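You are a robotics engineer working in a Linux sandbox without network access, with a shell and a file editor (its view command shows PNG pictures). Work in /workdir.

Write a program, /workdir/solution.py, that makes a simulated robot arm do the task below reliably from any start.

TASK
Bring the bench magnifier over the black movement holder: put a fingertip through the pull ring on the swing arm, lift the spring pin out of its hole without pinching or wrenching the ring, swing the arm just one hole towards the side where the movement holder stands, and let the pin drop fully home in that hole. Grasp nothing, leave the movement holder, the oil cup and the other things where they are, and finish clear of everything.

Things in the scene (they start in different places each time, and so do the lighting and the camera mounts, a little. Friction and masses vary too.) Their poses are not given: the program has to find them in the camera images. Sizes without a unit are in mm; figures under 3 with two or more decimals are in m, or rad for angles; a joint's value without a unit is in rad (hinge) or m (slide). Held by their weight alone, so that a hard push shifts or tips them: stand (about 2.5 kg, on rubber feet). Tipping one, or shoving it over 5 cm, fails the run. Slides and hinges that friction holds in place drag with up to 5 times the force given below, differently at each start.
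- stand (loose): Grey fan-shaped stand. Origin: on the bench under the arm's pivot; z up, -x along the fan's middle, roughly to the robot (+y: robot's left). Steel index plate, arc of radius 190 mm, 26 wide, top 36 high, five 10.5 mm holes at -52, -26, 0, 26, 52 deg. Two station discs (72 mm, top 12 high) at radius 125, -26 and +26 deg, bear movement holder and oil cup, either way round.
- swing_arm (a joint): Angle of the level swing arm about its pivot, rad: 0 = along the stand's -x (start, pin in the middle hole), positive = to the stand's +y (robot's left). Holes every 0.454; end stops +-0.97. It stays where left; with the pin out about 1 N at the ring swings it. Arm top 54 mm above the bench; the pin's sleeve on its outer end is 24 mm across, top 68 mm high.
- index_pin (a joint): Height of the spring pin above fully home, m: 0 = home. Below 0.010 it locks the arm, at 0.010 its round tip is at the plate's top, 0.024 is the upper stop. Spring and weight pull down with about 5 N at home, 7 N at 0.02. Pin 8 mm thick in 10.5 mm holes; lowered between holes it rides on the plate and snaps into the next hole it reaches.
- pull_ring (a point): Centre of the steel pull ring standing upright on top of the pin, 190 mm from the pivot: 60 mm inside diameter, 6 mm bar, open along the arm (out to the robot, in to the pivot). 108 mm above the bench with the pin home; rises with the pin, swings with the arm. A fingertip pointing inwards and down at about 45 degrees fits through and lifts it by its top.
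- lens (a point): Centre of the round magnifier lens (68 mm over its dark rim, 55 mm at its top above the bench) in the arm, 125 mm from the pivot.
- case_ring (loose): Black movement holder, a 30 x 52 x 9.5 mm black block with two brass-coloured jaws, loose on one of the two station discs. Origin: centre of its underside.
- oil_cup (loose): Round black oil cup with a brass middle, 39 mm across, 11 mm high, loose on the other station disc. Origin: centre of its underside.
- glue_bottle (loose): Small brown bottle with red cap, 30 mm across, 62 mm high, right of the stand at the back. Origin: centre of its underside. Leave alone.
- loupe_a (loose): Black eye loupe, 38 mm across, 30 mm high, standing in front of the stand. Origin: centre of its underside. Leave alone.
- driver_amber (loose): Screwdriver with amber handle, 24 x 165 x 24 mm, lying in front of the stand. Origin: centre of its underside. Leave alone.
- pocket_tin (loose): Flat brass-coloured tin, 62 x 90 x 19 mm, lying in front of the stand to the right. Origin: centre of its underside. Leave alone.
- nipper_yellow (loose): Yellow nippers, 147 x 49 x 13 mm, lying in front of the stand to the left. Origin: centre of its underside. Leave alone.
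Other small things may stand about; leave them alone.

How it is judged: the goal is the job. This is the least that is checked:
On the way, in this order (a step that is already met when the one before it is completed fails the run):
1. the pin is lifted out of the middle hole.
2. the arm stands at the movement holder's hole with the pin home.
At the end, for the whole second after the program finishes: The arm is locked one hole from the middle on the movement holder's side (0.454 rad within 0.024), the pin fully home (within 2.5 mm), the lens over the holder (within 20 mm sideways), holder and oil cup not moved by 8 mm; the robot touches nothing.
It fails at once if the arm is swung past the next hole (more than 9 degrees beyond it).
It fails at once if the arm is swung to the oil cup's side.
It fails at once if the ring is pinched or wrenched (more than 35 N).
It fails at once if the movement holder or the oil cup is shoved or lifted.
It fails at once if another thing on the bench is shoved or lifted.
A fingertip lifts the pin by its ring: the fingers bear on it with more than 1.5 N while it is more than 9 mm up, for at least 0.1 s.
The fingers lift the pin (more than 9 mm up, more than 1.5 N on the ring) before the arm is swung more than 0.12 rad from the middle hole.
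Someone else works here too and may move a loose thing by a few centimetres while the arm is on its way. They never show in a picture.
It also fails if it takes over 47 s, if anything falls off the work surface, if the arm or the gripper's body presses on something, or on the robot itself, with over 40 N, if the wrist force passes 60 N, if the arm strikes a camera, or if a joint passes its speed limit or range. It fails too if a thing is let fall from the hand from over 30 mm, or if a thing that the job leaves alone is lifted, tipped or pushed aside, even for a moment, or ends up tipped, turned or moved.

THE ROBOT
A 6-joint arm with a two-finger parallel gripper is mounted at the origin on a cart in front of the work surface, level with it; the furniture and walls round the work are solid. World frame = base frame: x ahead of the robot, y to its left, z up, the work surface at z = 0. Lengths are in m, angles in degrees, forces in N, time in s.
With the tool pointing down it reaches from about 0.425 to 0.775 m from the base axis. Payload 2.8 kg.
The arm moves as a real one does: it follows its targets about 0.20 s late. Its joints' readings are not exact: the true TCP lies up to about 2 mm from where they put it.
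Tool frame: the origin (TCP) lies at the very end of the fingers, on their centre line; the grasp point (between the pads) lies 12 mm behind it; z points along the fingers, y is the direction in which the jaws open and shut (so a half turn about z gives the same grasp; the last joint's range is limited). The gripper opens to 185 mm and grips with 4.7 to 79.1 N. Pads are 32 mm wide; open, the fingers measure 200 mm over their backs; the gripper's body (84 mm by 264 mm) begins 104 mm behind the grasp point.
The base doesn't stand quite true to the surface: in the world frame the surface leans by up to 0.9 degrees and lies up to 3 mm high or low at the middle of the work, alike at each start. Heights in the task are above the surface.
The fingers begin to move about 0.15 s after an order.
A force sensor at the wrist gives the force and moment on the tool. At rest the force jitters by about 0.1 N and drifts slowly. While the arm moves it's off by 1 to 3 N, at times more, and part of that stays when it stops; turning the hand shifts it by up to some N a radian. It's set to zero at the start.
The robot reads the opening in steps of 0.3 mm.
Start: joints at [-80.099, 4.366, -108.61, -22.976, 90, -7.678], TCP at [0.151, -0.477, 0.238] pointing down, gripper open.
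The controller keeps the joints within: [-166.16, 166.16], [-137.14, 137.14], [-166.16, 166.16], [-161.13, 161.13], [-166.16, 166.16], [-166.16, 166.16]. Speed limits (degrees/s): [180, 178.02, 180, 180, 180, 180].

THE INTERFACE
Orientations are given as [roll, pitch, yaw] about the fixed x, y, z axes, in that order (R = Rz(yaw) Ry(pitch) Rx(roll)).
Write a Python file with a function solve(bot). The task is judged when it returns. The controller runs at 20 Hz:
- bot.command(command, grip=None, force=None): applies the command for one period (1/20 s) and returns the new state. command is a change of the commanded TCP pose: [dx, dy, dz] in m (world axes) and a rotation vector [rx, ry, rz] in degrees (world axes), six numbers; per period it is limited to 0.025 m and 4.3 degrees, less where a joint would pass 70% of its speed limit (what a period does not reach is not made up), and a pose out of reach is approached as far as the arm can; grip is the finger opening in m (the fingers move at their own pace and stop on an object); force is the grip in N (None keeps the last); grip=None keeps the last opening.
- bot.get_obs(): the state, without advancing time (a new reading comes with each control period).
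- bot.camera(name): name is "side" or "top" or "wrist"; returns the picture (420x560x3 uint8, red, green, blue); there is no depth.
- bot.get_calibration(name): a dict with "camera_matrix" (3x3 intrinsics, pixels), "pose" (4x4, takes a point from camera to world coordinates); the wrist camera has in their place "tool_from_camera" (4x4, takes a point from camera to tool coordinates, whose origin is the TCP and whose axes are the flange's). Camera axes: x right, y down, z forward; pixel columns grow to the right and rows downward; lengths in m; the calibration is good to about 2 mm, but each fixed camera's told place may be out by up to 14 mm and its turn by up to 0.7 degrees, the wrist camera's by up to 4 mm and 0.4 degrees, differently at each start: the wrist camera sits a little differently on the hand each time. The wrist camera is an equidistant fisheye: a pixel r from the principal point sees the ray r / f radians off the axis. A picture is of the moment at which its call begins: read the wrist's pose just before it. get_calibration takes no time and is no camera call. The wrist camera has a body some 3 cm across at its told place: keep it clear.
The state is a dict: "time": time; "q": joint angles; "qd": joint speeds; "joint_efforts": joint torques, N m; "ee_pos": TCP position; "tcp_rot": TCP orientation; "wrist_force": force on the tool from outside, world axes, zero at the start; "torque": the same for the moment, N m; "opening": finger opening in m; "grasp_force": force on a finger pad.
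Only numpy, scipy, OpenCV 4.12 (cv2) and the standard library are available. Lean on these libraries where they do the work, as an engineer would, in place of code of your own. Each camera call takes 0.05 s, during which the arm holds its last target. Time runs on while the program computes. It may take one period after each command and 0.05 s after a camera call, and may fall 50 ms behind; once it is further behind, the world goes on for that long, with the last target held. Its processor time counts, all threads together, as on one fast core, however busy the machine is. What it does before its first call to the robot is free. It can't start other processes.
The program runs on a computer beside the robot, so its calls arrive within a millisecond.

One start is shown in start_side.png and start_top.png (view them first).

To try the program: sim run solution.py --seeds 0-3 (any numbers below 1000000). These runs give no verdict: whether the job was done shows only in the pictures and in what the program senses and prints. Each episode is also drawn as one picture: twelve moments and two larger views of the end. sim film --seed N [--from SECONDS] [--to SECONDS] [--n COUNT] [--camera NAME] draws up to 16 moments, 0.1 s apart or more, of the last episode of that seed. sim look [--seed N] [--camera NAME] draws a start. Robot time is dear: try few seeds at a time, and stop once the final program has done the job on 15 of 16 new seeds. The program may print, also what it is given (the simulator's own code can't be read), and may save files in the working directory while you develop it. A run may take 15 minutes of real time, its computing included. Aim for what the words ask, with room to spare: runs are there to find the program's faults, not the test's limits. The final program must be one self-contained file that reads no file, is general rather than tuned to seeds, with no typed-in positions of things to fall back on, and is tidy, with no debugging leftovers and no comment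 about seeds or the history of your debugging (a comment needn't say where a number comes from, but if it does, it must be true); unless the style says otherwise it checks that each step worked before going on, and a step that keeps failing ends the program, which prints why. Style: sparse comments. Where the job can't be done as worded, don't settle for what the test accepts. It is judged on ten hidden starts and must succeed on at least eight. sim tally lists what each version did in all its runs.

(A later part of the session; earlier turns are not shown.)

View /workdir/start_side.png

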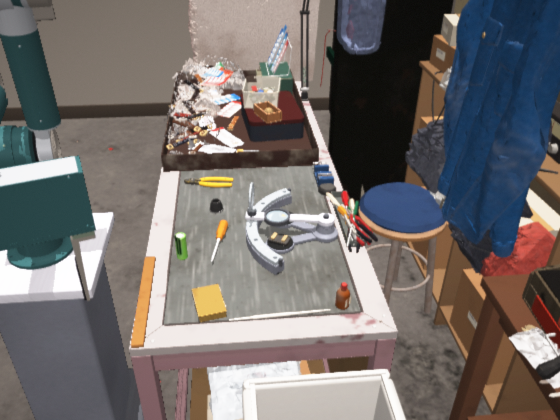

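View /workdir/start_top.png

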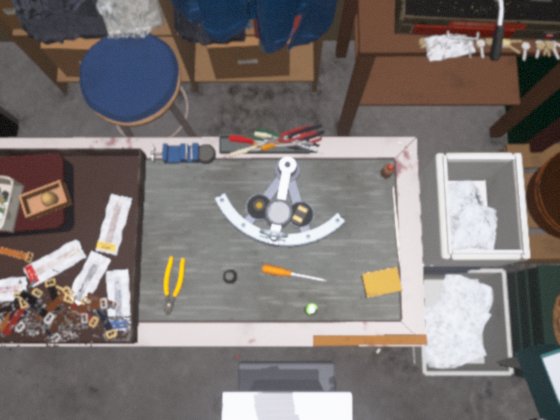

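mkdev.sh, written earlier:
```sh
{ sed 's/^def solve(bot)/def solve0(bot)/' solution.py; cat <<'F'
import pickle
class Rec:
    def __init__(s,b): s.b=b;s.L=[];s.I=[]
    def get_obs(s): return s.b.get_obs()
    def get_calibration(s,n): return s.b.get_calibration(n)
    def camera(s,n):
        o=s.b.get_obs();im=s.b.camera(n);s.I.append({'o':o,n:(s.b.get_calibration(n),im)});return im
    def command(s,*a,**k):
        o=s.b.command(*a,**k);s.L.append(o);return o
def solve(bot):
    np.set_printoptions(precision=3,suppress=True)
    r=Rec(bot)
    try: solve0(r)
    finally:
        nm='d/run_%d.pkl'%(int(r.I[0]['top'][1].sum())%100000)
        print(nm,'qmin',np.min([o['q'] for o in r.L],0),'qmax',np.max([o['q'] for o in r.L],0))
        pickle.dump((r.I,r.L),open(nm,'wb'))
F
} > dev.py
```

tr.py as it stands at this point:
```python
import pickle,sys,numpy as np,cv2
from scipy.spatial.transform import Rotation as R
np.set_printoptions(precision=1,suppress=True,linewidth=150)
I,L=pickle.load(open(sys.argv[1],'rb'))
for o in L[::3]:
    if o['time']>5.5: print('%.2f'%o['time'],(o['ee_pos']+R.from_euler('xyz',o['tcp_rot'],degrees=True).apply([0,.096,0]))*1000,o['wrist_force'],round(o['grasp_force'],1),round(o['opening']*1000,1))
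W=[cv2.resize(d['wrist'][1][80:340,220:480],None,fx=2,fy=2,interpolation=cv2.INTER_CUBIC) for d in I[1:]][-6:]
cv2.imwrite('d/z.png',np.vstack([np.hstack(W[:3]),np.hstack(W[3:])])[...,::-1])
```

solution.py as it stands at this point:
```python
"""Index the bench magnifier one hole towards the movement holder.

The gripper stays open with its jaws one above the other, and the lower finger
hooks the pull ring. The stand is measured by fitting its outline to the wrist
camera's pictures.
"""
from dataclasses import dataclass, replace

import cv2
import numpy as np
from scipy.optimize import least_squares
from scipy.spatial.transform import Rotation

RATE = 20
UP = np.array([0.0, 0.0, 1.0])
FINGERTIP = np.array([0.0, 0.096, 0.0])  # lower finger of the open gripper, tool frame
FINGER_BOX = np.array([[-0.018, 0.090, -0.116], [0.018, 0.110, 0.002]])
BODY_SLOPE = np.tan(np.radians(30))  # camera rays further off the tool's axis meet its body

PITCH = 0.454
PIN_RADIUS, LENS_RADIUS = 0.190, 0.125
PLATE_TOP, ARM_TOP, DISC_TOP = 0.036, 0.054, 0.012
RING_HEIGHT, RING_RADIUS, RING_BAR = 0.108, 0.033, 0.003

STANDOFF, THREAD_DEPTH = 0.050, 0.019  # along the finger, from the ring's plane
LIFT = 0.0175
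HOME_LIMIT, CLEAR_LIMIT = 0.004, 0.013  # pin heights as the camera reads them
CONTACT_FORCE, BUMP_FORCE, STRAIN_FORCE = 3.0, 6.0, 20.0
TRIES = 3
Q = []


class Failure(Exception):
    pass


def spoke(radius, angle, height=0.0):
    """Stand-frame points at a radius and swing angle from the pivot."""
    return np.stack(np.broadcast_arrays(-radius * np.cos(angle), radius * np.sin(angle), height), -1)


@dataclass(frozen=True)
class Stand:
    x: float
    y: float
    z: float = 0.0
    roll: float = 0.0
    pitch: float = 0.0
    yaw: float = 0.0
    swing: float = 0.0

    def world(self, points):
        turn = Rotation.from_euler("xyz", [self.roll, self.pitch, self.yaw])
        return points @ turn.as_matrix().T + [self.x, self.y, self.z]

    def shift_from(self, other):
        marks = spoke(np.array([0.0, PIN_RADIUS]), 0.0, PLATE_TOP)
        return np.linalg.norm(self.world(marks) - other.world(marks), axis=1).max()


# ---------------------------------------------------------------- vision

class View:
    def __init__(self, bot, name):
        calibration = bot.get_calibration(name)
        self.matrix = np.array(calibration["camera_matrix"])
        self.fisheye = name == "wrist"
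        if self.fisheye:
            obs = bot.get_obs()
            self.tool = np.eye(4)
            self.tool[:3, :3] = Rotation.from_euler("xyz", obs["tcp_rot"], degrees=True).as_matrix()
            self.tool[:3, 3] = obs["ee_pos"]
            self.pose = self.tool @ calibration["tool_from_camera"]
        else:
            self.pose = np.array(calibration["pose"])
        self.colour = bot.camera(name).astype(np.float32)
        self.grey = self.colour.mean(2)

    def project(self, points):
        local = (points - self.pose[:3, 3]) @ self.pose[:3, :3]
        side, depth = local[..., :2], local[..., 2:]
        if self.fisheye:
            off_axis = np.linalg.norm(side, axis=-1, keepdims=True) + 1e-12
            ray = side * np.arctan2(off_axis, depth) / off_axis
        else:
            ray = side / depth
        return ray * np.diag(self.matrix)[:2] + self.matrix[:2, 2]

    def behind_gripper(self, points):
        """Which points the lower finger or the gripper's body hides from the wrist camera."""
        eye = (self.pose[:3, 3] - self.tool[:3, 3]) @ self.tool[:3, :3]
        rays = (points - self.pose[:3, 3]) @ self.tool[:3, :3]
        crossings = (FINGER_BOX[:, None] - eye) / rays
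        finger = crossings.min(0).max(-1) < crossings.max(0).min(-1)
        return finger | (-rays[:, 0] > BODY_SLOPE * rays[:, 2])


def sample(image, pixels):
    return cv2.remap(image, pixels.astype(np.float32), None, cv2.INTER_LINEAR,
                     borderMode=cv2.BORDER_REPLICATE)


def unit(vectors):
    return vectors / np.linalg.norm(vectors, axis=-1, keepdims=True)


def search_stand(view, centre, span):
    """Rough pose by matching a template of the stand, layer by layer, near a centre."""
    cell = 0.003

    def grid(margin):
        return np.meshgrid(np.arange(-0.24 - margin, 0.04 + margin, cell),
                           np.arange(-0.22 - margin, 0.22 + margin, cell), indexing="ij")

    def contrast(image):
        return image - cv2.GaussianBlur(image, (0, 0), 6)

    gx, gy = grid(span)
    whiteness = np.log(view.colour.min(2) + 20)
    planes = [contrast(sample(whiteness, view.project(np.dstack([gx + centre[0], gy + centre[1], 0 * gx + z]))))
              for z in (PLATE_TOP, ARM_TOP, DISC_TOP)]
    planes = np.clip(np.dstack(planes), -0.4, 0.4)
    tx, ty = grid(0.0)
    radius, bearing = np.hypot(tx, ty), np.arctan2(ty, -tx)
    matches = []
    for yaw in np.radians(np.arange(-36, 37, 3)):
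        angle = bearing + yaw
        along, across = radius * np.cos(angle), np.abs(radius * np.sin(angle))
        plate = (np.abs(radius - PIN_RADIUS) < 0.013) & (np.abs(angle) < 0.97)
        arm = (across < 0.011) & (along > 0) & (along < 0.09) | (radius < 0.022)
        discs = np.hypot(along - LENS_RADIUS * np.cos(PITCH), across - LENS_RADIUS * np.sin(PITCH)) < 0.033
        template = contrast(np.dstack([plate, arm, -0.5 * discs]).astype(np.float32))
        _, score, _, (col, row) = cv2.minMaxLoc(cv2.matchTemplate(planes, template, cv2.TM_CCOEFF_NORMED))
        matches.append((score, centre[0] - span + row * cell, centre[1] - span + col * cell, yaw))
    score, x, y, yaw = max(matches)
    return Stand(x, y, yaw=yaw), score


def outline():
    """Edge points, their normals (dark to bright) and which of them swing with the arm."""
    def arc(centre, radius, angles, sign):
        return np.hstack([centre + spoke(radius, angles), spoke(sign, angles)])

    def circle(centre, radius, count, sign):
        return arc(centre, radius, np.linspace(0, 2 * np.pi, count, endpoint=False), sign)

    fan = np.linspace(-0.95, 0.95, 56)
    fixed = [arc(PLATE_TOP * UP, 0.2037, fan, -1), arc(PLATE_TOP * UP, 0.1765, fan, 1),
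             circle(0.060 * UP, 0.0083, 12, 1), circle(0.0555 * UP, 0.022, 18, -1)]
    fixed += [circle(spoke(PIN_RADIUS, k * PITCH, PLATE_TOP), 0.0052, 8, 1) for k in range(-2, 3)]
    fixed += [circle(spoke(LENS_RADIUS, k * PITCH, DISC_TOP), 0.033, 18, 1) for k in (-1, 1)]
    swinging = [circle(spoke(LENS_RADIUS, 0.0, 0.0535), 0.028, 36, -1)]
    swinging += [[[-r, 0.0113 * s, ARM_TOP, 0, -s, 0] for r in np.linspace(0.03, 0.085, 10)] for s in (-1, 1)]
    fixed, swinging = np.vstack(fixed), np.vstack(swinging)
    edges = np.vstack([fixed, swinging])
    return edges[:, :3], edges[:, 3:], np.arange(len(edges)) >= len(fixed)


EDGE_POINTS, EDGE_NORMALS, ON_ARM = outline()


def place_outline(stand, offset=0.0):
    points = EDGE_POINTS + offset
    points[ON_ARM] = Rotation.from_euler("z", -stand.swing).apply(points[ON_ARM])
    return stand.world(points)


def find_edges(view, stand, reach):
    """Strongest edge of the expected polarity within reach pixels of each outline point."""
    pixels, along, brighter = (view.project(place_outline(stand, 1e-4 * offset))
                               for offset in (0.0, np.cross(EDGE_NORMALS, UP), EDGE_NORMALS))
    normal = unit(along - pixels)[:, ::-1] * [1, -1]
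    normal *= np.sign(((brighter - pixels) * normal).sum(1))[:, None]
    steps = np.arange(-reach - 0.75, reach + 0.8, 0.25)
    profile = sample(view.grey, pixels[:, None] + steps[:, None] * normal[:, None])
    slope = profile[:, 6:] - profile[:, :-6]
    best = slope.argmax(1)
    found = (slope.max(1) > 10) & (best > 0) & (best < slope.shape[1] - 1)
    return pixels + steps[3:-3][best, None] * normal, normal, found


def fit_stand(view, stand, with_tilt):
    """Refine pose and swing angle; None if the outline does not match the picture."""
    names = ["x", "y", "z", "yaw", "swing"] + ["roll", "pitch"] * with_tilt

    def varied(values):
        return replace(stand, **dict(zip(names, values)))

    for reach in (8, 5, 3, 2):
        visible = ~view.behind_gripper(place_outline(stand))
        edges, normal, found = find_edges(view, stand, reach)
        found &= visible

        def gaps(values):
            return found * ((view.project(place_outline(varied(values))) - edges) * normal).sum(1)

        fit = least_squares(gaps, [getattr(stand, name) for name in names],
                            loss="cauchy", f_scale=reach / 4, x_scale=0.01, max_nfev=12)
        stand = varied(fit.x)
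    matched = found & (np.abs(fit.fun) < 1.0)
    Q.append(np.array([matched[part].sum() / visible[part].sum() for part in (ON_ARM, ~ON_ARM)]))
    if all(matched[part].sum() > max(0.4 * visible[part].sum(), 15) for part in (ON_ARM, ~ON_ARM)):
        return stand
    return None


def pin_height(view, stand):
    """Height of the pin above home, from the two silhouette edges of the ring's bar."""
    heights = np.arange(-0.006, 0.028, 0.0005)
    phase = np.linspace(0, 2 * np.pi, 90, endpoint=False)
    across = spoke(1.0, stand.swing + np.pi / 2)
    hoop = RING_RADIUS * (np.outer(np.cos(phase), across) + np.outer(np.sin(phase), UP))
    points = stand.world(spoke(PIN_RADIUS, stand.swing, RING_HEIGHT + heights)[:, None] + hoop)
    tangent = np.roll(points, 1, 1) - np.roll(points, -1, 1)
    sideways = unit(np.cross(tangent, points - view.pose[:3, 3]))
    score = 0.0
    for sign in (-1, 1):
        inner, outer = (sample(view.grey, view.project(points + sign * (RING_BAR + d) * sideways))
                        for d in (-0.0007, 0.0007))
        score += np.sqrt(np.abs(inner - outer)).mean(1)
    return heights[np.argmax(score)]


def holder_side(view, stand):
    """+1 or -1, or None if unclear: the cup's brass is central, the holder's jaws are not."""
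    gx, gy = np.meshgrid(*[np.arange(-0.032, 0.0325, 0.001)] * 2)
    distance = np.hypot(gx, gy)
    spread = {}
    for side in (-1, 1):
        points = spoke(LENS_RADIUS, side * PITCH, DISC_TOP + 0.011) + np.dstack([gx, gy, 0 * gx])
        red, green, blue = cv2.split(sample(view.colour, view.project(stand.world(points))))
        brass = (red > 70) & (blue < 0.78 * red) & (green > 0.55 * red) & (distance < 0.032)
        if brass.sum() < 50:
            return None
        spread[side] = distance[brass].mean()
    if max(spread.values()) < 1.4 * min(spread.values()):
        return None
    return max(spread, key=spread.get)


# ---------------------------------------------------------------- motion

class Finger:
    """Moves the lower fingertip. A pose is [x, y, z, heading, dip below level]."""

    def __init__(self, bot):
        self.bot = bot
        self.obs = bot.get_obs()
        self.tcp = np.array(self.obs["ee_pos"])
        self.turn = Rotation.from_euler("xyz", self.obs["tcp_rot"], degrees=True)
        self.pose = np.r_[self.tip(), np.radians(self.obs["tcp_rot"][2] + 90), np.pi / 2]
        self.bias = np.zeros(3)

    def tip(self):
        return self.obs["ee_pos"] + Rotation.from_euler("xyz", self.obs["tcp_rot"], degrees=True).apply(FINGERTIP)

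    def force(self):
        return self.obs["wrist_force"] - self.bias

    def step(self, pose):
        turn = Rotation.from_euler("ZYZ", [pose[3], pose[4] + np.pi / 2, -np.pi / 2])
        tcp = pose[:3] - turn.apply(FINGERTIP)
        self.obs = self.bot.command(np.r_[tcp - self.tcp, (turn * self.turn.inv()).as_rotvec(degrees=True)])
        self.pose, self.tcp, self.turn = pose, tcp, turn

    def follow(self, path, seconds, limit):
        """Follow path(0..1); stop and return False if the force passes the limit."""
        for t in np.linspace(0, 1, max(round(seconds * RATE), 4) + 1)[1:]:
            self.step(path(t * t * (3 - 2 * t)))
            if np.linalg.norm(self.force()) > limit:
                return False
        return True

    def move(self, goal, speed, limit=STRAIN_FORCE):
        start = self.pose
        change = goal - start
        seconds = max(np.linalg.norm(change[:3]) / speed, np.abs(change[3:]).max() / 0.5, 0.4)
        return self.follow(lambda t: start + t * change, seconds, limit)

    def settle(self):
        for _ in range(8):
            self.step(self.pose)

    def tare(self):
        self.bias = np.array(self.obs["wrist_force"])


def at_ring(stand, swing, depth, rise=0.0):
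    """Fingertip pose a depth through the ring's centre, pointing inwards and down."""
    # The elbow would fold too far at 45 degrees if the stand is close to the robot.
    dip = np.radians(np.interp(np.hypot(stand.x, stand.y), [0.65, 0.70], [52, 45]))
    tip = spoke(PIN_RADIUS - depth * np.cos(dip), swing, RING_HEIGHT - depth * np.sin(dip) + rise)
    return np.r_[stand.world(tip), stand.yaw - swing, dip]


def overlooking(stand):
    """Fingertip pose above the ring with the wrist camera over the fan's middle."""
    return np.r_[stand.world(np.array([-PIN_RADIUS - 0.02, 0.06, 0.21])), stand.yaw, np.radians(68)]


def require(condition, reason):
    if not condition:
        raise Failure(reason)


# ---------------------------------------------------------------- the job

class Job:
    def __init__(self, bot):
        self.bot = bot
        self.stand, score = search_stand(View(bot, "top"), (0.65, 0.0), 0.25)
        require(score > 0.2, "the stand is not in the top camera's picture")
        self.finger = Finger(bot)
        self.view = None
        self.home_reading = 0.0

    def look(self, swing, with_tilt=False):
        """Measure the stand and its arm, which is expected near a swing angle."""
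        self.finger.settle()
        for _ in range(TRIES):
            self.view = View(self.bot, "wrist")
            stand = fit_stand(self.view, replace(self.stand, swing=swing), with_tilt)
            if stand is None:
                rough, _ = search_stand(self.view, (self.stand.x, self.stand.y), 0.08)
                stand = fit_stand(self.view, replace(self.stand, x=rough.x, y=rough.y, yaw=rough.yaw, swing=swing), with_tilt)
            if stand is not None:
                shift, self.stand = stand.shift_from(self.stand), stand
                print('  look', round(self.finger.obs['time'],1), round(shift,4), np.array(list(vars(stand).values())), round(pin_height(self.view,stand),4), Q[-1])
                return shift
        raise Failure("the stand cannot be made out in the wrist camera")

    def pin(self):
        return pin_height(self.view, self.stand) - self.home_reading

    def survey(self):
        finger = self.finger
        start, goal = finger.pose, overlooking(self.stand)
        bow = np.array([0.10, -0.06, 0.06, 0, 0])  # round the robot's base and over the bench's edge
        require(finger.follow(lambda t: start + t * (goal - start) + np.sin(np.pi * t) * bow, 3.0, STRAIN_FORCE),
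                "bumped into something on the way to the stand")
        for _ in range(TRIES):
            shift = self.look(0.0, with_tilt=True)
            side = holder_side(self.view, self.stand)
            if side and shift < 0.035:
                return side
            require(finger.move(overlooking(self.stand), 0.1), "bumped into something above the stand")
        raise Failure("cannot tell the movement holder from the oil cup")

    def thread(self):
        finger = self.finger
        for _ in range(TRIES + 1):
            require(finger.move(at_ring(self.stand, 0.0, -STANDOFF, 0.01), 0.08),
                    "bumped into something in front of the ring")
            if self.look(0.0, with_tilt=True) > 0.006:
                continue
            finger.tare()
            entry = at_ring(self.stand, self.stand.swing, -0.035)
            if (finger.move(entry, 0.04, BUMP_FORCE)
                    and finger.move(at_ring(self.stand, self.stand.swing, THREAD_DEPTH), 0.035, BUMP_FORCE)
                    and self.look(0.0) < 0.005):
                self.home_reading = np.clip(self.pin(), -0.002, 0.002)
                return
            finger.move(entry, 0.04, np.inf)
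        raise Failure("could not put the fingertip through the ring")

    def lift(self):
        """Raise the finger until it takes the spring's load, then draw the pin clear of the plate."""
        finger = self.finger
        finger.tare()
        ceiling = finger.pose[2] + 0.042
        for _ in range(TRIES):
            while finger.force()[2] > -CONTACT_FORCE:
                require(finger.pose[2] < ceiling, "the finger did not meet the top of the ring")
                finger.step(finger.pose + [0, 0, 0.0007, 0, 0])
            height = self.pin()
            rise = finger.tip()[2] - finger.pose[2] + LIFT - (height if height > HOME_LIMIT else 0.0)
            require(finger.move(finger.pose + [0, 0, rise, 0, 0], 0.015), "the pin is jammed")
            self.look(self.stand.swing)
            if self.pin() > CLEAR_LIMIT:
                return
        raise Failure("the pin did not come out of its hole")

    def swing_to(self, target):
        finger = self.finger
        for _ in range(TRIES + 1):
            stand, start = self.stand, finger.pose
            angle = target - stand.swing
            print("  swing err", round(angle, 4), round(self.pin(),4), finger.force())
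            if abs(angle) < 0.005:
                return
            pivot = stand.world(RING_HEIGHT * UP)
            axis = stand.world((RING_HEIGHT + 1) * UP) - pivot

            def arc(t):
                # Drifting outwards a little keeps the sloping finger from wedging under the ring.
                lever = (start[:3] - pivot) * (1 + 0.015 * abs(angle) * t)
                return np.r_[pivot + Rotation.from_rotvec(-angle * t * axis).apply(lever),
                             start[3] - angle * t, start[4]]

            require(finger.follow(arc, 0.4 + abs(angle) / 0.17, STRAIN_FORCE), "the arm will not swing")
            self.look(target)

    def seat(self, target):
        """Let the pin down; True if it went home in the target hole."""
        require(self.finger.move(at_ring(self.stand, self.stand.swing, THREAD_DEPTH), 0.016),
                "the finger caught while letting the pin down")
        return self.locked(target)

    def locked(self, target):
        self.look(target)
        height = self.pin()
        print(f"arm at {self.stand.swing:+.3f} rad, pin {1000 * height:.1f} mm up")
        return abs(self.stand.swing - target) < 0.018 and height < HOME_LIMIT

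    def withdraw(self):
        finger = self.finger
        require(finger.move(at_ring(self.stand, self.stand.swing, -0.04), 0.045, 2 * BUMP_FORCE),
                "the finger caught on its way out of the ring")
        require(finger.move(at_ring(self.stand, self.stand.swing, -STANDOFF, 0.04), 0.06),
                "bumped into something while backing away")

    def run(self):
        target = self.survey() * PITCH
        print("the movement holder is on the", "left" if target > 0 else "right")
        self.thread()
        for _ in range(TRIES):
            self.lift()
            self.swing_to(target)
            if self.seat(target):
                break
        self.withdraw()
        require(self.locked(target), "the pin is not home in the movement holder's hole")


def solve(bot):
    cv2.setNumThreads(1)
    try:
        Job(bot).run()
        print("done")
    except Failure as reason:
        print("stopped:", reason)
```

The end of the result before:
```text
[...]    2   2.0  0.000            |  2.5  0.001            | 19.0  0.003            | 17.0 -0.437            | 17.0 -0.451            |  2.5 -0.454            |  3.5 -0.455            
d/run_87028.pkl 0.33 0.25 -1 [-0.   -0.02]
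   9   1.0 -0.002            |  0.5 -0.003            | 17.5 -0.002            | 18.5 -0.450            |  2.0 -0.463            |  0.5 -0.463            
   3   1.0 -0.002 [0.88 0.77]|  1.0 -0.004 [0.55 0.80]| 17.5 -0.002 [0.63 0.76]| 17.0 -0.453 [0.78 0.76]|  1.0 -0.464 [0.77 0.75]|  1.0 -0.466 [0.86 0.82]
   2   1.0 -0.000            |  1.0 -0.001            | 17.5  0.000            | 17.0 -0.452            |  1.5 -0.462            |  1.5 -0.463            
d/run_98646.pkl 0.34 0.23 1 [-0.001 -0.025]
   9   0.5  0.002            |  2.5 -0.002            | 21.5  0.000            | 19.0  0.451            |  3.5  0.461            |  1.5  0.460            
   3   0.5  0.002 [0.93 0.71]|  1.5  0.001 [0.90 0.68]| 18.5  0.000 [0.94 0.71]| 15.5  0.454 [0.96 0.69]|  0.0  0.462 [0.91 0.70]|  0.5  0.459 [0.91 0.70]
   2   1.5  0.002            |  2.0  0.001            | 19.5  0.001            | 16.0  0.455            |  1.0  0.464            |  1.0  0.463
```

```bash
cd /workdir; python3 - <<'E'
s=open('solution.py').read()
def rep(a,b):
    global s
    assert s.count(a)==1,a
    s=s.replace(a,b)
rep("Q = []\n","")
i=s.index("    Q.append");j=s.index("def pin_height")
s=s[:i]+'''    return stand, min(matched[part].sum() / max(visible[part].sum(), 30) for part in (ON_ARM, ~ON_ARM))


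'''+s[j:]
rep("Refine pose and swing angle; None if the outline does not match the picture.","Refine pose and swing angle; also gives the share of the visible outline that matches.")
i=s.index("            stand = fit_stand(self.view");j=s.index("    def pin(self)")
s=s[:i]+'''            last = replace(self.stand, swing=swing)
            rough, _ = search_stand(self.view, (last.x, last.y), 0.08)
            guesses = (last, replace(last, x=rough.x, y=rough.y, yaw=rough.yaw))
            stand, match = max((fit_stand(self.view, guess, with_tilt) for guess in guesses), key=lambda fit: fit[1])
            if match > 0.4:
                self.stand = stand
                return stand.shift_from(last)
        raise Failure("the wrist camera does not show the stand with its arm where it should be")

'''+s[j:]
rep("Measure the stand and its arm, which is expected near a swing angle.","Measure the stand, its arm expected near a swing angle; gives how far the stand seems to have moved.")
rep("""        for _ in range(TRIES + 1):
            require(finger.move(at_ring""","""        for _ in range(TRIES + 2):
            require(finger.move(at_ring""")
rep("""            print("  swing err", round(angle, 4), round(self.pin(),4), finger.force())
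""","")
rep("""    def swing_to(self, target):
""","""    def swing_to(self, target):
        \"\"\"Carry the ring round the pivot, then take up whatever lag the camera shows.\"\"\"
""")
rep("""            self.look(target)

""","""            self.look(target)
        require(abs(target - self.stand.swing) < 0.015, "the arm does not line up with the hole")

""")
rep("""        require(self.finger.move(at_ring(self.stand, self.stand.swing, THREAD_DEPTH), 0.016),
                "the finger caught while letting the pin down")
""","""        goal = self.finger.pose.copy()
        goal[2] = at_ring(self.stand, target, THREAD_DEPTH)[2]
        require(self.finger.move(goal, 0.016), "the finger caught while letting the pin down")
""")
rep("< 0.018 and","< 0.022 and");rep("LIFT = 0.0175","LIFT = 0.018")
open('solution.py','w').write(s)
E
python3 - <<'E'
s=open('/workdir/mkdev.sh').read()
s=s.replace("import pickle\n","""import pickle
_look=Job.look
def look(self,*a,**k):
    r=_look(self,*a,**k);print('  look %.1f shift %.1f swing %.3f pin %.1f'%(self.finger.obs['time'],r*1e3,self.stand.swing,self.pin()*1e3),self.finger.force());return r
Job.look=look
""")
open('/workdir/mkdev.sh','w').write(s)
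E
sh mkdev.sh
# fault injection: wrong stand belief after the survey, and a first set-down off the hole
cat dev.py > fault.py; cat >> fault.py <<'E'
_th=Job.thread
def thread(self):
    self.stand=replace(self.stand,x=self.stand.x+.028,y=self.stand.y-.025,yaw=self.stand.yaw+.09);_th(self)
Job.thread=thread
_sw=Job.swing_to;N=[0]
def sw(self,t):
    N[0]+=1;_sw(self,t*.85 if N[0]==1 else t)
Job.swing_to=sw
E
sim run fault.py --seeds 5; sim run dev.py --seeds 11
```

```text
seed 5: ran (31.45 s, 2.05 s of it while the program computed)
  peaks (forces smoothed over 0.04 s; joint_speed as a share of its limit): {'wrist_N': 8.92, 'joint_speed': 0.4}
  printed:
      look 3.7 shift 4.9 swing -0.001 pin 5.5 [-0.605  0.38  -0.443]
    the movement holder is on the right
      look 5.8 shift 48.9 swing 0.001 pin 0.5 [-2.059  0.131 -1.11 ]
      look 7.0 shift 1.5 swing -0.004 pin 0.0 [-1.961  0.349 -1.451]
      look 9.8 shift 0.5 swing -0.002 pin 0.5 [0.015 0.089 0.285]
      look 13.0 shift 0.4 swing -0.002 pin 18.0 [-3.597  0.528 -7.125]
      look 16.3 shift 1.1 swing -0.382 pin 15.5 [-5.954  0.212 -6.953]
      look 19.3 shift 0.3 swing -0.382 pin 9.0 [-0.76  -1.29   0.034]
    arm at -0.382 rad, pin 9.0 mm up
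      look 22.7 shift 0.3 swing -0.383 pin 17.0 [-3.196  0.957 -7.07 ]
      look 24.1 shift 0.4 swing -0.453 pin 17.0 [-1.486  2.511 -7.27 ]
      look 27.2 shift 0.4 swing -0.453 pin -1.0 [-0.166 -0.22  -0.105]
    arm at -0.453 rad, pin -1.0 mm up
      look 29.9 shift 1.9 swing -0.456 pin -0.5 [-0.116 -0.155 -0.142]
    arm at -0.456 rad, pin -0.5 mm up
    done
    d/run_63003.pkl qmin [ -80.101    0.58  -143.25  -139.189   81.593   -7.678] qmax [   7.719   51.742 -103.958  -17.766  115.407  105.588]
seed 5 drawn, picture: /workdir/pics/film_14_5.png
1 run
seed 11: ran (22.29 s, 1.34 s of it while the program computed)
  peaks (forces smoothed over 0.04 s; joint_speed as a share of its limit): {'wrist_N': 8.3, 'joint_speed': 0.61}
  printed:
      look 3.7 shift 19.1 swing -0.002 pin 3.5 [-2.051  0.616 -0.271]
    the movement holder is on the left
      look 5.3 shift 0.9 swing -0.001 pin 1.0 [-2.834  0.761 -1.222]
      look 8.1 shift 0.5 swing -0.002 pin 1.0 [ 0.104 -0.095  0.043]
      look 11.4 shift 0.2 swing -0.001 pin 18.0 [-4.103 -0.375 -7.199]
      look 15.1 shift 2.1 swing 0.453 pin 17.0 [-0.092 -0.491 -6.61 ]
      look 18.1 shift 0.3 swing 0.458 pin 1.0 [-0.011  1.375  0.088]
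    arm at +0.458 rad, pin 1.0 mm up
      look 20.8 shift 0.7 swing 0.457 pin 1.0 [-0.142  1.422 -0.115]
    arm at +0.457 rad, pin 1.0 mm up
    done
    d/run_14975.pkl qmin [ -80.101    1.118 -145.843 -142.191   53.957   -7.679] qmax [  19.041   52.108 -103.534  -17.707   97.137  136.615]
seed 11 drawn, picture: /workdir/pics/film_15_11.png
1 run
```

```bash
cd /workdir; sed -n '1,32p;215,420p' solution.py; awk 'length>120' solution.py; sim run solution.py --seeds 100-107
```

```text
"""Index the bench magnifier one hole towards the movement holder.

The gripper stays open with its jaws one above the other, and the lower finger
hooks the pull ring. The stand is measured by fitting its outline to the wrist
camera's pictures.
"""
from dataclasses import dataclass, replace

import cv2
import numpy as np
from scipy.optimize import least_squares
from scipy.spatial.transform import Rotation

RATE = 20
UP = np.array([0.0, 0.0, 1.0])
FINGERTIP = np.array([0.0, 0.096, 0.0])  # lower finger of the open gripper, tool frame
FINGER_BOX = np.array([[-0.018, 0.090, -0.116], [0.018, 0.110, 0.002]])
BODY_SLOPE = np.tan(np.radians(30))  # camera rays further off the tool's axis meet its body

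PITCH = 0.454
PIN_RADIUS, LENS_RADIUS = 0.190, 0.125
PLATE_TOP, ARM_TOP, DISC_TOP = 0.036, 0.054, 0.012
RING_HEIGHT, RING_RADIUS, RING_BAR = 0.108, 0.033, 0.003

STANDOFF, THREAD_DEPTH = 0.050, 0.019  # along the finger, from the ring's plane
LIFT = 0.018
HOME_LIMIT, CLEAR_LIMIT = 0.004, 0.013  # pin heights as the camera reads them
CONTACT_FORCE, BUMP_FORCE, STRAIN_FORCE = 3.0, 6.0, 20.0
TRIES = 3


class Failure(Exception):
                        for d in (-0.0007, 0.0007))
        score += np.sqrt(np.abs(inner - outer)).mean(1)
    return heights[np.argmax(score)]


def holder_side(view, stand):
    """+1 or -1, or None if unclear: the cup's brass is central, the holder's jaws are not."""
    gx, gy = np.meshgrid(*[np.arange(-0.032, 0.0325, 0.001)] * 2)
    distance = np.hypot(gx, gy)
    spread = {}
    for side in (-1, 1):
        points = spoke(LENS_RADIUS, side * PITCH, DISC_TOP + 0.011) + np.dstack([gx, gy, 0 * gx])
        red, green, blue = cv2.split(sample(view.colour, view.project(stand.world(points))))
        brass = (red > 70) & (blue < 0.78 * red) & (green > 0.55 * red) & (distance < 0.032)
        if brass.sum() < 50:
            return None
        spread[side] = distance[brass].mean()
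    if max(spread.values()) < 1.4 * min(spread.values()):
        return None
    return max(spread, key=spread.get)


# ---------------------------------------------------------------- motion

class Finger:
    """Moves the lower fingertip. A pose is [x, y, z, heading, dip below level]."""

    def __init__(self, bot):
        self.bot = bot
        self.obs = bot.get_obs()
        self.tcp = np.array(self.obs["ee_pos"])
        self.turn = Rotation.from_euler("xyz", self.obs["tcp_rot"], degrees=True)
        self.pose = np.r_[self.tip(), np.radians(self.obs["tcp_rot"][2] + 90), np.pi / 2]
        self.bias = np.zeros(3)

    def tip(self):
        return self.obs["ee_pos"] + Rotation.from_euler("xyz", self.obs["tcp_rot"], degrees=True).apply(FINGERTIP)

    def force(self):
        return self.obs["wrist_force"] - self.bias

    def step(self, pose):
        turn = Rotation.from_euler("ZYZ", [pose[3], pose[4] + np.pi / 2, -np.pi / 2])
        tcp = pose[:3] - turn.apply(FINGERTIP)
        self.obs = self.bot.command(np.r_[tcp - self.tcp, (turn * self.turn.inv()).as_rotvec(degrees=True)])
        self.pose, self.tcp, self.turn = pose, tcp, turn

    def follow(self, path, seconds, limit):
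        """Follow path(0..1); stop and return False if the force passes the limit."""
        for t in np.linspace(0, 1, max(round(seconds * RATE), 4) + 1)[1:]:
            self.step(path(t * t * (3 - 2 * t)))
            if np.linalg.norm(self.force()) > limit:
                return False
        return True

    def move(self, goal, speed, limit=STRAIN_FORCE):
        start = self.pose
        change = goal - start
        seconds = max(np.linalg.norm(change[:3]) / speed, np.abs(change[3:]).max() / 0.5, 0.4)
        return self.follow(lambda t: start + t * change, seconds, limit)

    def settle(self):
        for _ in range(8):
            self.step(self.pose)

    def tare(self):
        self.bias = np.array(self.obs["wrist_force"])


def at_ring(stand, swing, depth, rise=0.0):
    """Fingertip pose a depth through the ring's centre, pointing inwards and down."""
    # The elbow would fold too far at 45 degrees if the stand is close to the robot.
    dip = np.radians(np.interp(np.hypot(stand.x, stand.y), [0.65, 0.70], [52, 45]))
    tip = spoke(PIN_RADIUS - depth * np.cos(dip), swing, RING_HEIGHT - depth * np.sin(dip) + rise)
    return np.r_[stand.world(tip), stand.yaw - swing, dip]


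def overlooking(stand):
    """Fingertip pose above the ring with the wrist camera over the fan's middle."""
    return np.r_[stand.world(np.array([-PIN_RADIUS - 0.02, 0.06, 0.21])), stand.yaw, np.radians(68)]


def require(condition, reason):
    if not condition:
        raise Failure(reason)


# ---------------------------------------------------------------- the job

class Job:
    def __init__(self, bot):
        self.bot = bot
        self.stand, score = search_stand(View(bot, "top"), (0.65, 0.0), 0.25)
        require(score > 0.2, "the stand is not in the top camera's picture")
        self.finger = Finger(bot)
        self.view = None
        self.home_reading = 0.0

    def look(self, swing, with_tilt=False):
        """Measure the stand, its arm expected near a swing angle; gives how far the stand seems to have moved."""
        self.finger.settle()
        for _ in range(TRIES):
            self.view = View(self.bot, "wrist")
            last = replace(self.stand, swing=swing)
            rough, _ = search_stand(self.view, (last.x, last.y), 0.08)
            guesses = (last, replace(last, x=rough.x, y=rough.y, yaw=rough.yaw))
            stand, match = max((fit_stand(self.view, guess, with_tilt) for guess in guesses), key=lambda fit: fit[1])
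            if match > 0.4:
                self.stand = stand
                return stand.shift_from(last)
        raise Failure("the wrist camera does not show the stand with its arm where it should be")

    def pin(self):
        return pin_height(self.view, self.stand) - self.home_reading

    def survey(self):
        finger = self.finger
        start, goal = finger.pose, overlooking(self.stand)
        bow = np.array([0.10, -0.06, 0.06, 0, 0])  # round the robot's base and over the bench's edge
        require(finger.follow(lambda t: start + t * (goal - start) + np.sin(np.pi * t) * bow, 3.0, STRAIN_FORCE),
                "bumped into something on the way to the stand")
        for _ in range(TRIES):
            shift = self.look(0.0, with_tilt=True)
            side = holder_side(self.view, self.stand)
            if side and shift < 0.035:
                return side
            require(finger.move(overlooking(self.stand), 0.1), "bumped into something above the stand")
        raise Failure("cannot tell the movement holder from the oil cup")

    def thread(self):
        finger = self.finger
        for _ in range(TRIES + 2):
            require(finger.move(at_ring(self.stand, 0.0, -STANDOFF, 0.01), 0.08),
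                    "bumped into something in front of the ring")
            if self.look(0.0, with_tilt=True) > 0.006:
                continue
            finger.tare()
            entry = at_ring(self.stand, self.stand.swing, -0.035)
            if (finger.move(entry, 0.04, BUMP_FORCE)
                    and finger.move(at_ring(self.stand, self.stand.swing, THREAD_DEPTH), 0.035, BUMP_FORCE)
                    and self.look(0.0) < 0.005):
                self.home_reading = np.clip(self.pin(), -0.002, 0.002)
                return
            finger.move(entry, 0.04, np.inf)
        raise Failure("could not put the fingertip through the ring")

    def lift(self):
        """Raise the finger until it takes the spring's load, then draw the pin clear of the plate."""
        finger = self.finger
        finger.tare()
        ceiling = finger.pose[2] + 0.042
        for _ in range(TRIES):
            while finger.force()[2] > -CONTACT_FORCE:
                require(finger.pose[2] < ceiling, "the finger did not meet the top of the ring")
                finger.step(finger.pose + [0, 0, 0.0007, 0, 0])
            height = self.pin()
            rise = finger.tip()[2] - finger.pose[2] + LIFT - (height if height > HOME_LIMIT else 0.0)
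            require(finger.move(finger.pose + [0, 0, rise, 0, 0], 0.015), "the pin is jammed")
            self.look(self.stand.swing)
            if self.pin() > CLEAR_LIMIT:
                return
        raise Failure("the pin did not come out of its hole")

    def swing_to(self, target):
        """Carry the ring round the pivot, then take up whatever lag the camera shows."""
        finger = self.finger
        for _ in range(TRIES + 1):
            stand, start = self.stand, finger.pose
            angle = target - stand.swing
            if abs(angle) < 0.005:
                return
            pivot = stand.world(RING_HEIGHT * UP)
            axis = stand.world((RING_HEIGHT + 1) * UP) - pivot

            def arc(t):
                # Drifting outwards a little keeps the sloping finger from wedging under the ring.
                lever = (start[:3] - pivot) * (1 + 0.015 * abs(angle) * t)
                return np.r_[pivot + Rotation.from_rotvec(-angle * t * axis).apply(lever),
                             start[3] - angle * t, start[4]]

            require(finger.follow(arc, 0.4 + abs(angle) / 0.17, STRAIN_FORCE), "the arm will not swing")
            self.look(target)
        require(abs(target - self.stand.swing) < 0.015, "the arm does not line up with the hole")

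    def seat(self, target):
        """Let the pin down; True if it went home in the target hole."""
        goal = self.finger.pose.copy()
        goal[2] = at_ring(self.stand, target, THREAD_DEPTH)[2]
        require(self.finger.move(goal, 0.016), "the finger caught while letting the pin down")
        return self.locked(target)

    def locked(self, target):
        self.look(target)
        height = self.pin()
        print(f"arm at {self.stand.swing:+.3f} rad, pin {1000 * height:.1f} mm up")
        return abs(self.stand.swing - target) < 0.022 and height < HOME_LIMIT

    def withdraw(self):
        finger = self.finger
        require(finger.move(at_ring(self.stand, self.stand.swing, -0.04), 0.045, 2 * BUMP_FORCE),
                "the finger caught on its way out of the ring")
        require(finger.move(at_ring(self.stand, self.stand.swing, -STANDOFF, 0.04), 0.06),
                "bumped into something while backing away")

    def run(self):
        target = self.survey() * PITCH
seed 100: ran (22.52 s, 1.07 s of it while the program computed)
  peaks (forces smoothed over 0.04 s; joint_speed as a share of its limit): {'wrist_N': 9.99, 'joint_speed': 0.65}
  printed:
    the movement holder is on the right
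    arm at -0.454 rad, pin 0.0 mm up
    arm at -0.454 rad, pin 0.0 mm up
    done
seed 101: ran (21.83 s, 0.98 s of it while the program computed)
  peaks (forces smoothed over 0.04 s; joint_speed as a share of its limit): {'wrist_N': 9.53, 'joint_speed': 0.6}
  printed:
    the movement holder is on the left
    arm at +0.450 rad, pin 0.5 mm up
    arm at +0.450 rad, pin 1.0 mm up
    done
seed 102: ran (21.85 s, 0.95 s of it while the program computed)
  peaks (forces smoothed over 0.04 s; joint_speed as a share of its limit): {'wrist_N': 9.16, 'joint_speed': 0.53}
  printed:
    the movement holder is on the right
    arm at -0.455 rad, pin -0.5 mm up
    arm at -0.457 rad, pin -1.0 mm up
    done
seed 103: ran (22.32 s, 0.97 s of it while the program computed)
  peaks (forces smoothed over 0.04 s; joint_speed as a share of its limit): {'wrist_N': 9.84, 'joint_speed': 0.44}
  printed:
    the movement holder is on the left
    arm at +0.450 rad, pin -0.5 mm up
    arm at +0.451 rad, pin 0.0 mm up
    done
seed 104: ran (21.51 s, 0.96 s of it while the program computed)
  peaks (forces smoothed over 0.04 s; joint_speed as a share of its limit): {'wrist_N': 8.05, 'joint_speed': 0.55}
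  printed:
    the movement holder is on the left
    arm at +0.461 rad, pin 1.5 mm up
    arm at +0.462 rad, pin 1.5 mm up
    done
seed 105: ran (24.01 s, 1.11 s of it while the program computed)
  peaks (forces smoothed over 0.04 s; joint_speed as a share of its limit): {'wrist_N': 10.48, 'joint_speed': 0.43}
  printed:
    the movement holder is on the left
    arm at +0.453 rad, pin 0.5 mm up
    arm at +0.452 rad, pin 0.0 mm up
    done
seed 106: ran (21.71 s, 0.96 s of it while the program computed)
  peaks (forces smoothed over 0.04 s; joint_speed as a share of its limit): {'wrist_N': 8.81, 'joint_speed': 0.59}
  printed:
    the movement holder is on the left
    arm at +0.452 rad, pin -0.5 mm up
    arm at +0.453 rad, pin 0.0 mm up
    done
seed 107: ran (21.72 s, 0.97 s of it while the program computed)
  peaks (forces smoothed over 0.04 s; joint_speed as a share of its limit): {'wrist_N': 10.05, 'joint_speed': 0.62}
  printed:
    the movement holder is on the right
    arm at -0.460 rad, pin -1.5 mm up
    arm at -0.463 rad, pin -1.5 mm up
    done
seed 100 drawn, picture: /workdir/pics/film_23_100.png
seed 101 drawn, picture: /workdir/pics/film_23_101.png
seed 102 drawn, picture: /workdir/pics/film_23_102.png
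seed 103 drawn, picture: /workdir/pics/film_23_103.png
seed 104 drawn, picture: /workdir/pics/film_23_104.png
seed 105 drawn, picture: /workdir/pics/film_23_105.png
seed 106 drawn, picture: /workdir/pics/film_23_106.png
seed 107 drawn, picture: /workdir/pics/film_23_107.png
8 run
```

```bash
cd /workdir; sim run solution.py --seeds 108-115 | grep -v drawn; python3 -c "
import cv2,glob,numpy as np
T=[]
for s in range(100,116):
    im=cv2.imread(glob.glob('pics/film_*_%d.png'%s)[0]);c=cv2.resize(im[770:985,260:475],None,fx=1.9,fy=1.9,interpolation=cv2.INTER_CUBIC)
    c=cv2.convertScaleAbs(c,alpha=1.4);cv2.putText(c,str(s),(5,25),0,.8,(0,255,255),2);T.append(c)
cv2.imwrite('d/z.png',np.vstack([np.hstack(T[k:k+4]) for k in range(0,16,4)]))"; sim tally
```

View /workdir/d/z.png

```text
seed 108: ran (21.48 s, 0.98 s of it while the program computed)
  peaks (forces smoothed over 0.04 s; joint_speed as a share of its limit): {'wrist_N': 8.62, 'joint_speed': 0.62}
  printed:
    the movement holder is on the left
    arm at +0.457 rad, pin 0.5 mm up
    arm at +0.460 rad, pin 1.0 mm up
    done
seed 109: ran (23.27 s, 1.07 s of it while the program computed)
  peaks (forces smoothed over 0.04 s; joint_speed as a share of its limit): {'wrist_N': 11.2, 'joint_speed': 0.66}
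  printed:
    the movement holder is on the left
    arm at +0.456 rad, pin -1.0 mm up
    arm at +0.454 rad, pin -1.0 mm up
    done
seed 110: ran (22.64 s, 1.09 s of it while the program computed)
  peaks (forces smoothed over 0.04 s; joint_speed as a share of its limit): {'wrist_N': 10.25, 'joint_speed': 0.53}
  printed:
    the movement holder is on the right
    arm at -0.463 rad, pin 0.0 mm up
    arm at -0.465 rad, pin 0.0 mm up
    done
seed 111: ran (22.61 s, 1.11 s of it while the program computed)
  peaks (forces smoothed over 0.04 s; joint_speed as a share of its limit): {'wrist_N': 9.68, 'joint_speed': 0.63}
  printed:
    the movement holder is on the left
    arm at +0.452 rad, pin 0.5 mm up
    arm at +0.453 rad, pin 0.5 mm up
    done
seed 112: ran (23.33 s, 1.03 s of it while the program computed)
  peaks (forces smoothed over 0.04 s; joint_speed as a share of its limit): {'wrist_N': 10.76, 'joint_speed': 0.5}
  printed:
    the movement holder is on the left
    arm at +0.462 rad, pin 0.5 mm up
    arm at +0.463 rad, pin 1.0 mm up
    done
seed 113: ran (21.9 s, 0.9 s of it while the program computed)
  peaks (forces smoothed over 0.04 s; joint_speed as a share of its limit): {'wrist_N': 9.47, 'joint_speed': 0.52}
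  printed:
    the movement holder is on the right
    arm at -0.462 rad, pin 0.5 mm up
    arm at -0.462 rad, pin 1.0 mm up
    done
seed 114: ran (23.86 s, 1.16 s of it while the program computed)
  peaks (forces smoothed over 0.04 s; joint_speed as a share of its limit): {'wrist_N': 11.11, 'joint_speed': 0.51}
  printed:
    the movement holder is on the left
    arm at +0.447 rad, pin 0.5 mm up
    arm at +0.447 rad, pin 1.0 mm up
    done
seed 115: ran (21.56 s, 0.91 s of it while the program computed)
  peaks (forces smoothed over 0.04 s; joint_speed as a share of its limit): {'wrist_N': 8.81, 'joint_speed': 0.57}
  printed:
    the movement holder is on the right
    arm at -0.463 rad, pin -0.5 mm up
    arm at -0.465 rad, pin 0.0 mm up
    done
8 run
version 1, probe.py: 1 runs, on seeds 0; peak wrist force 0 N, highest fall 0 mm, largest shift of a thing to be left alone 0 mm
version 2, probe.py: 2 runs, on seeds 0-1; peak wrist force 12 N, highest fall 0 mm, largest shift of a thing to be left alone 0 mm
version 3, probe.py: 1 runs, on seeds 0; peak wrist force 1 N, highest fall 0 mm, largest shift of a thing to be left alone 0 mm
version 4, probe.py: 1 runs, on seeds 11; peak wrist force 1 N, highest fall 0 mm, largest shift of a thing to be left alone 0 mm
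version 5, dev.py: 2 runs, on seeds 0-1; peak wrist force 11 N, highest fall 0 mm, largest shift of a thing to be left alone 1 mm
version 6, dev.py: 6 runs, on seeds 2-7; peak wrist force 11 N, highest fall 0 mm, largest shift of a thing to be left alone 1 mm
version 7, fault.py: 1 runs, on seeds 5; peak wrist force 9 N, highest fall 0 mm, largest shift of a thing to be left alone 0 mm
version 8, dev.py: 1 runs, on seeds 11; peak wrist force 8 N, highest fall 0 mm, largest shift of a thing to be left alone 0 mm
version 9, solution.py as it stands: 16 runs, on seeds 100-115; peak wrist force 11 N, highest fall 0 mm, largest shift of a thing to be left alone 1 mm
```

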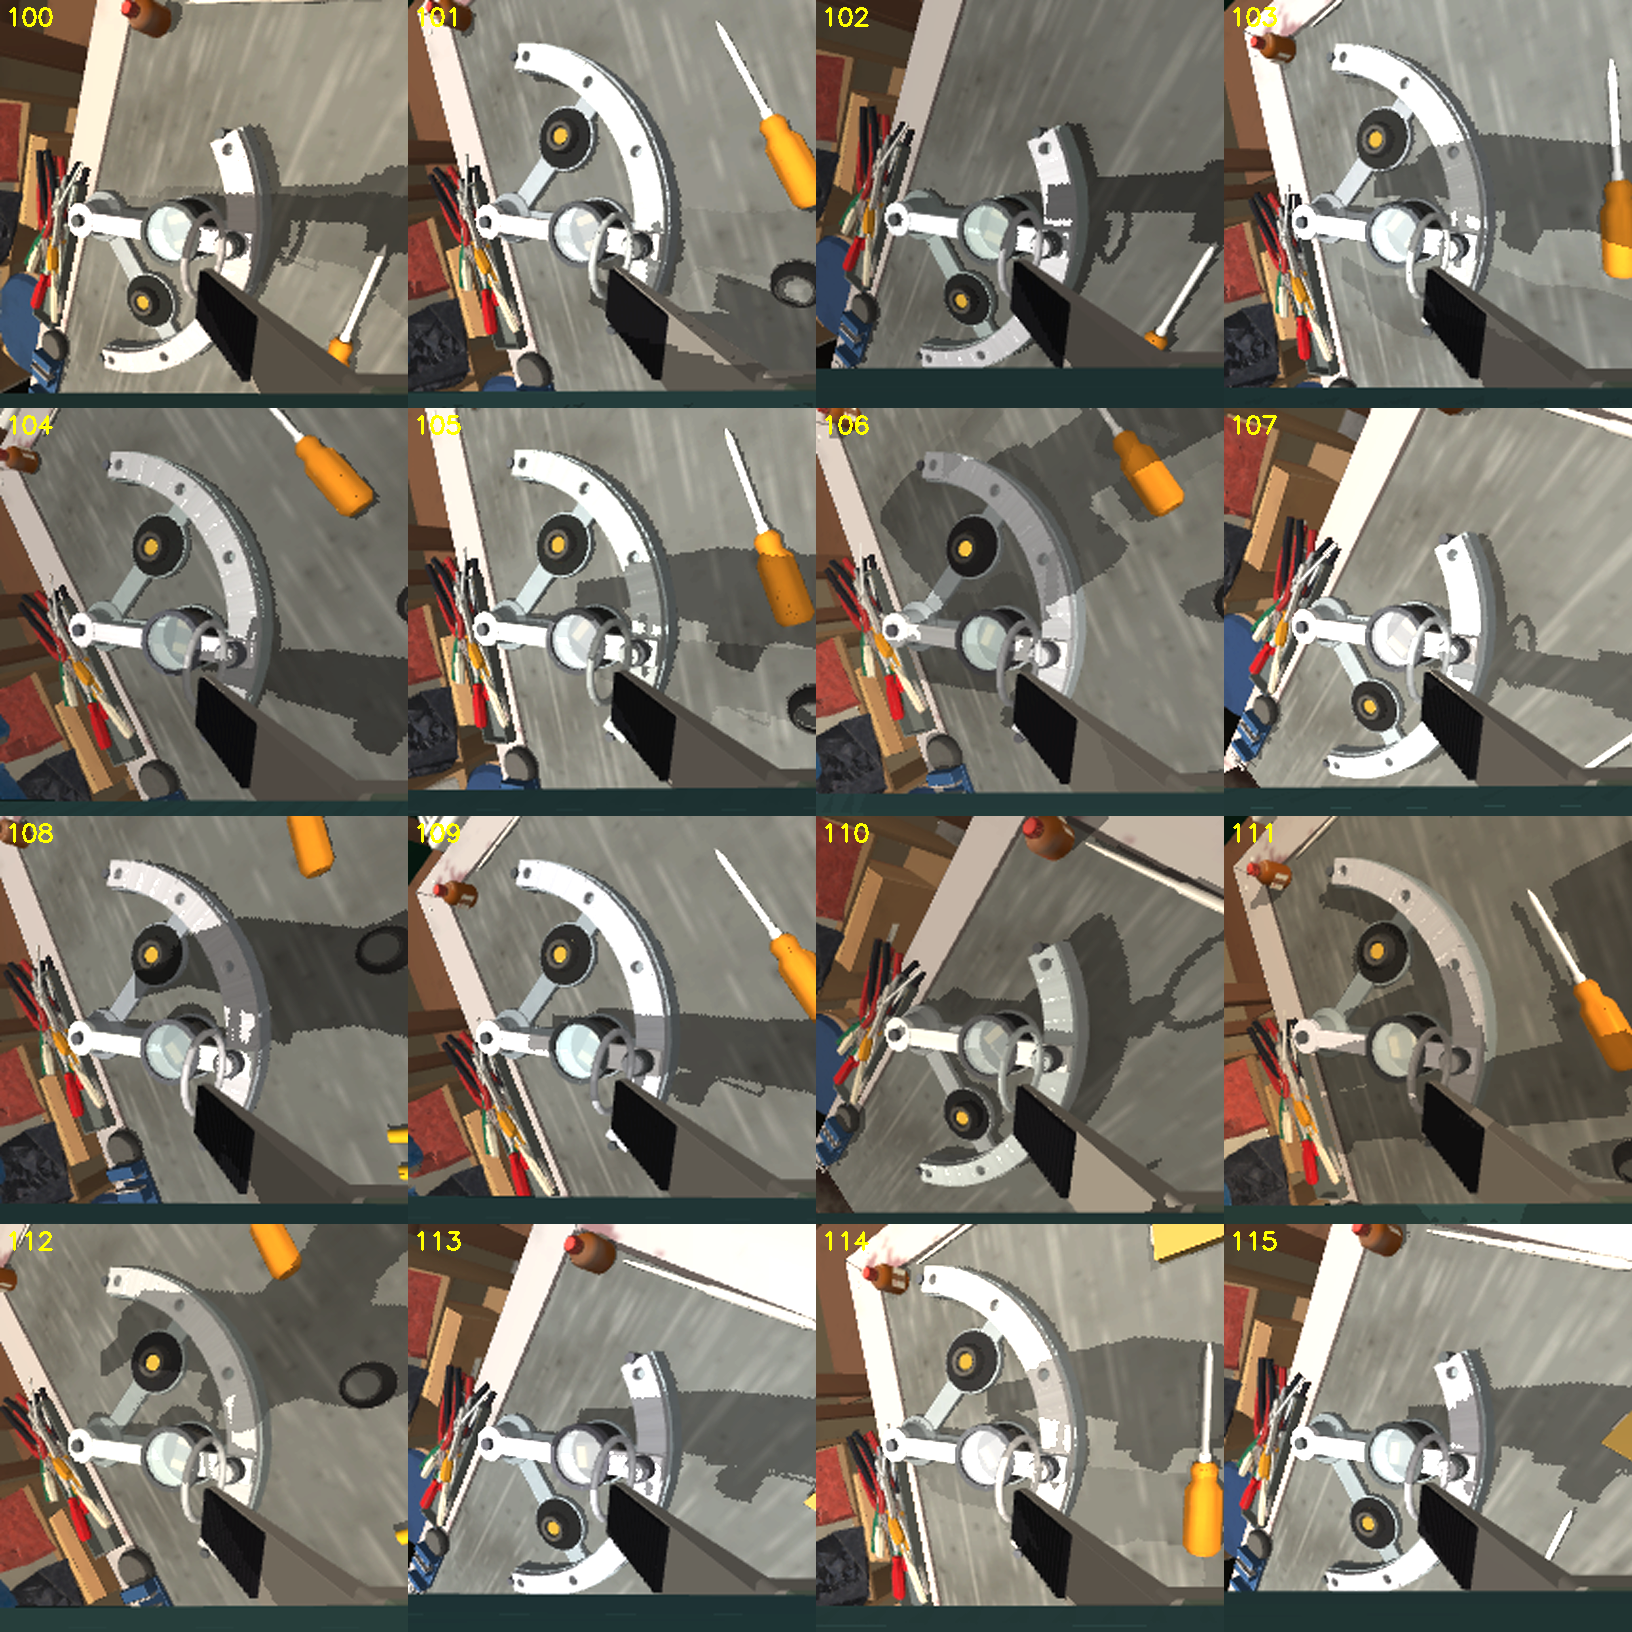

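```bash
cd /workdir; rm -rf d __pycache__ probe.py kin.py ik.py t.py cal.py off.py off2.py ov.py tr.py dev.py fault.py mkdev.sh; ls; tail -22 solution.py
```

```text
pics
solution.py
start_side.png
start_top.png
                "bumped into something while backing away")

    def run(self):
        target = self.survey() * PITCH
        print("the movement holder is on the", "left" if target > 0 else "right")
        self.thread()
        for _ in range(TRIES):
            self.lift()
            self.swing_to(target)
            if self.seat(target):
                break
        self.withdraw()
        require(self.locked(target), "the pin is not home in the movement holder's hole")


def solve(bot):
    cv2.setNumThreads(1)
    try:
        Job(bot).run()
        print("done")
    except Failure as reason:
        print("stopped:", reason)
```

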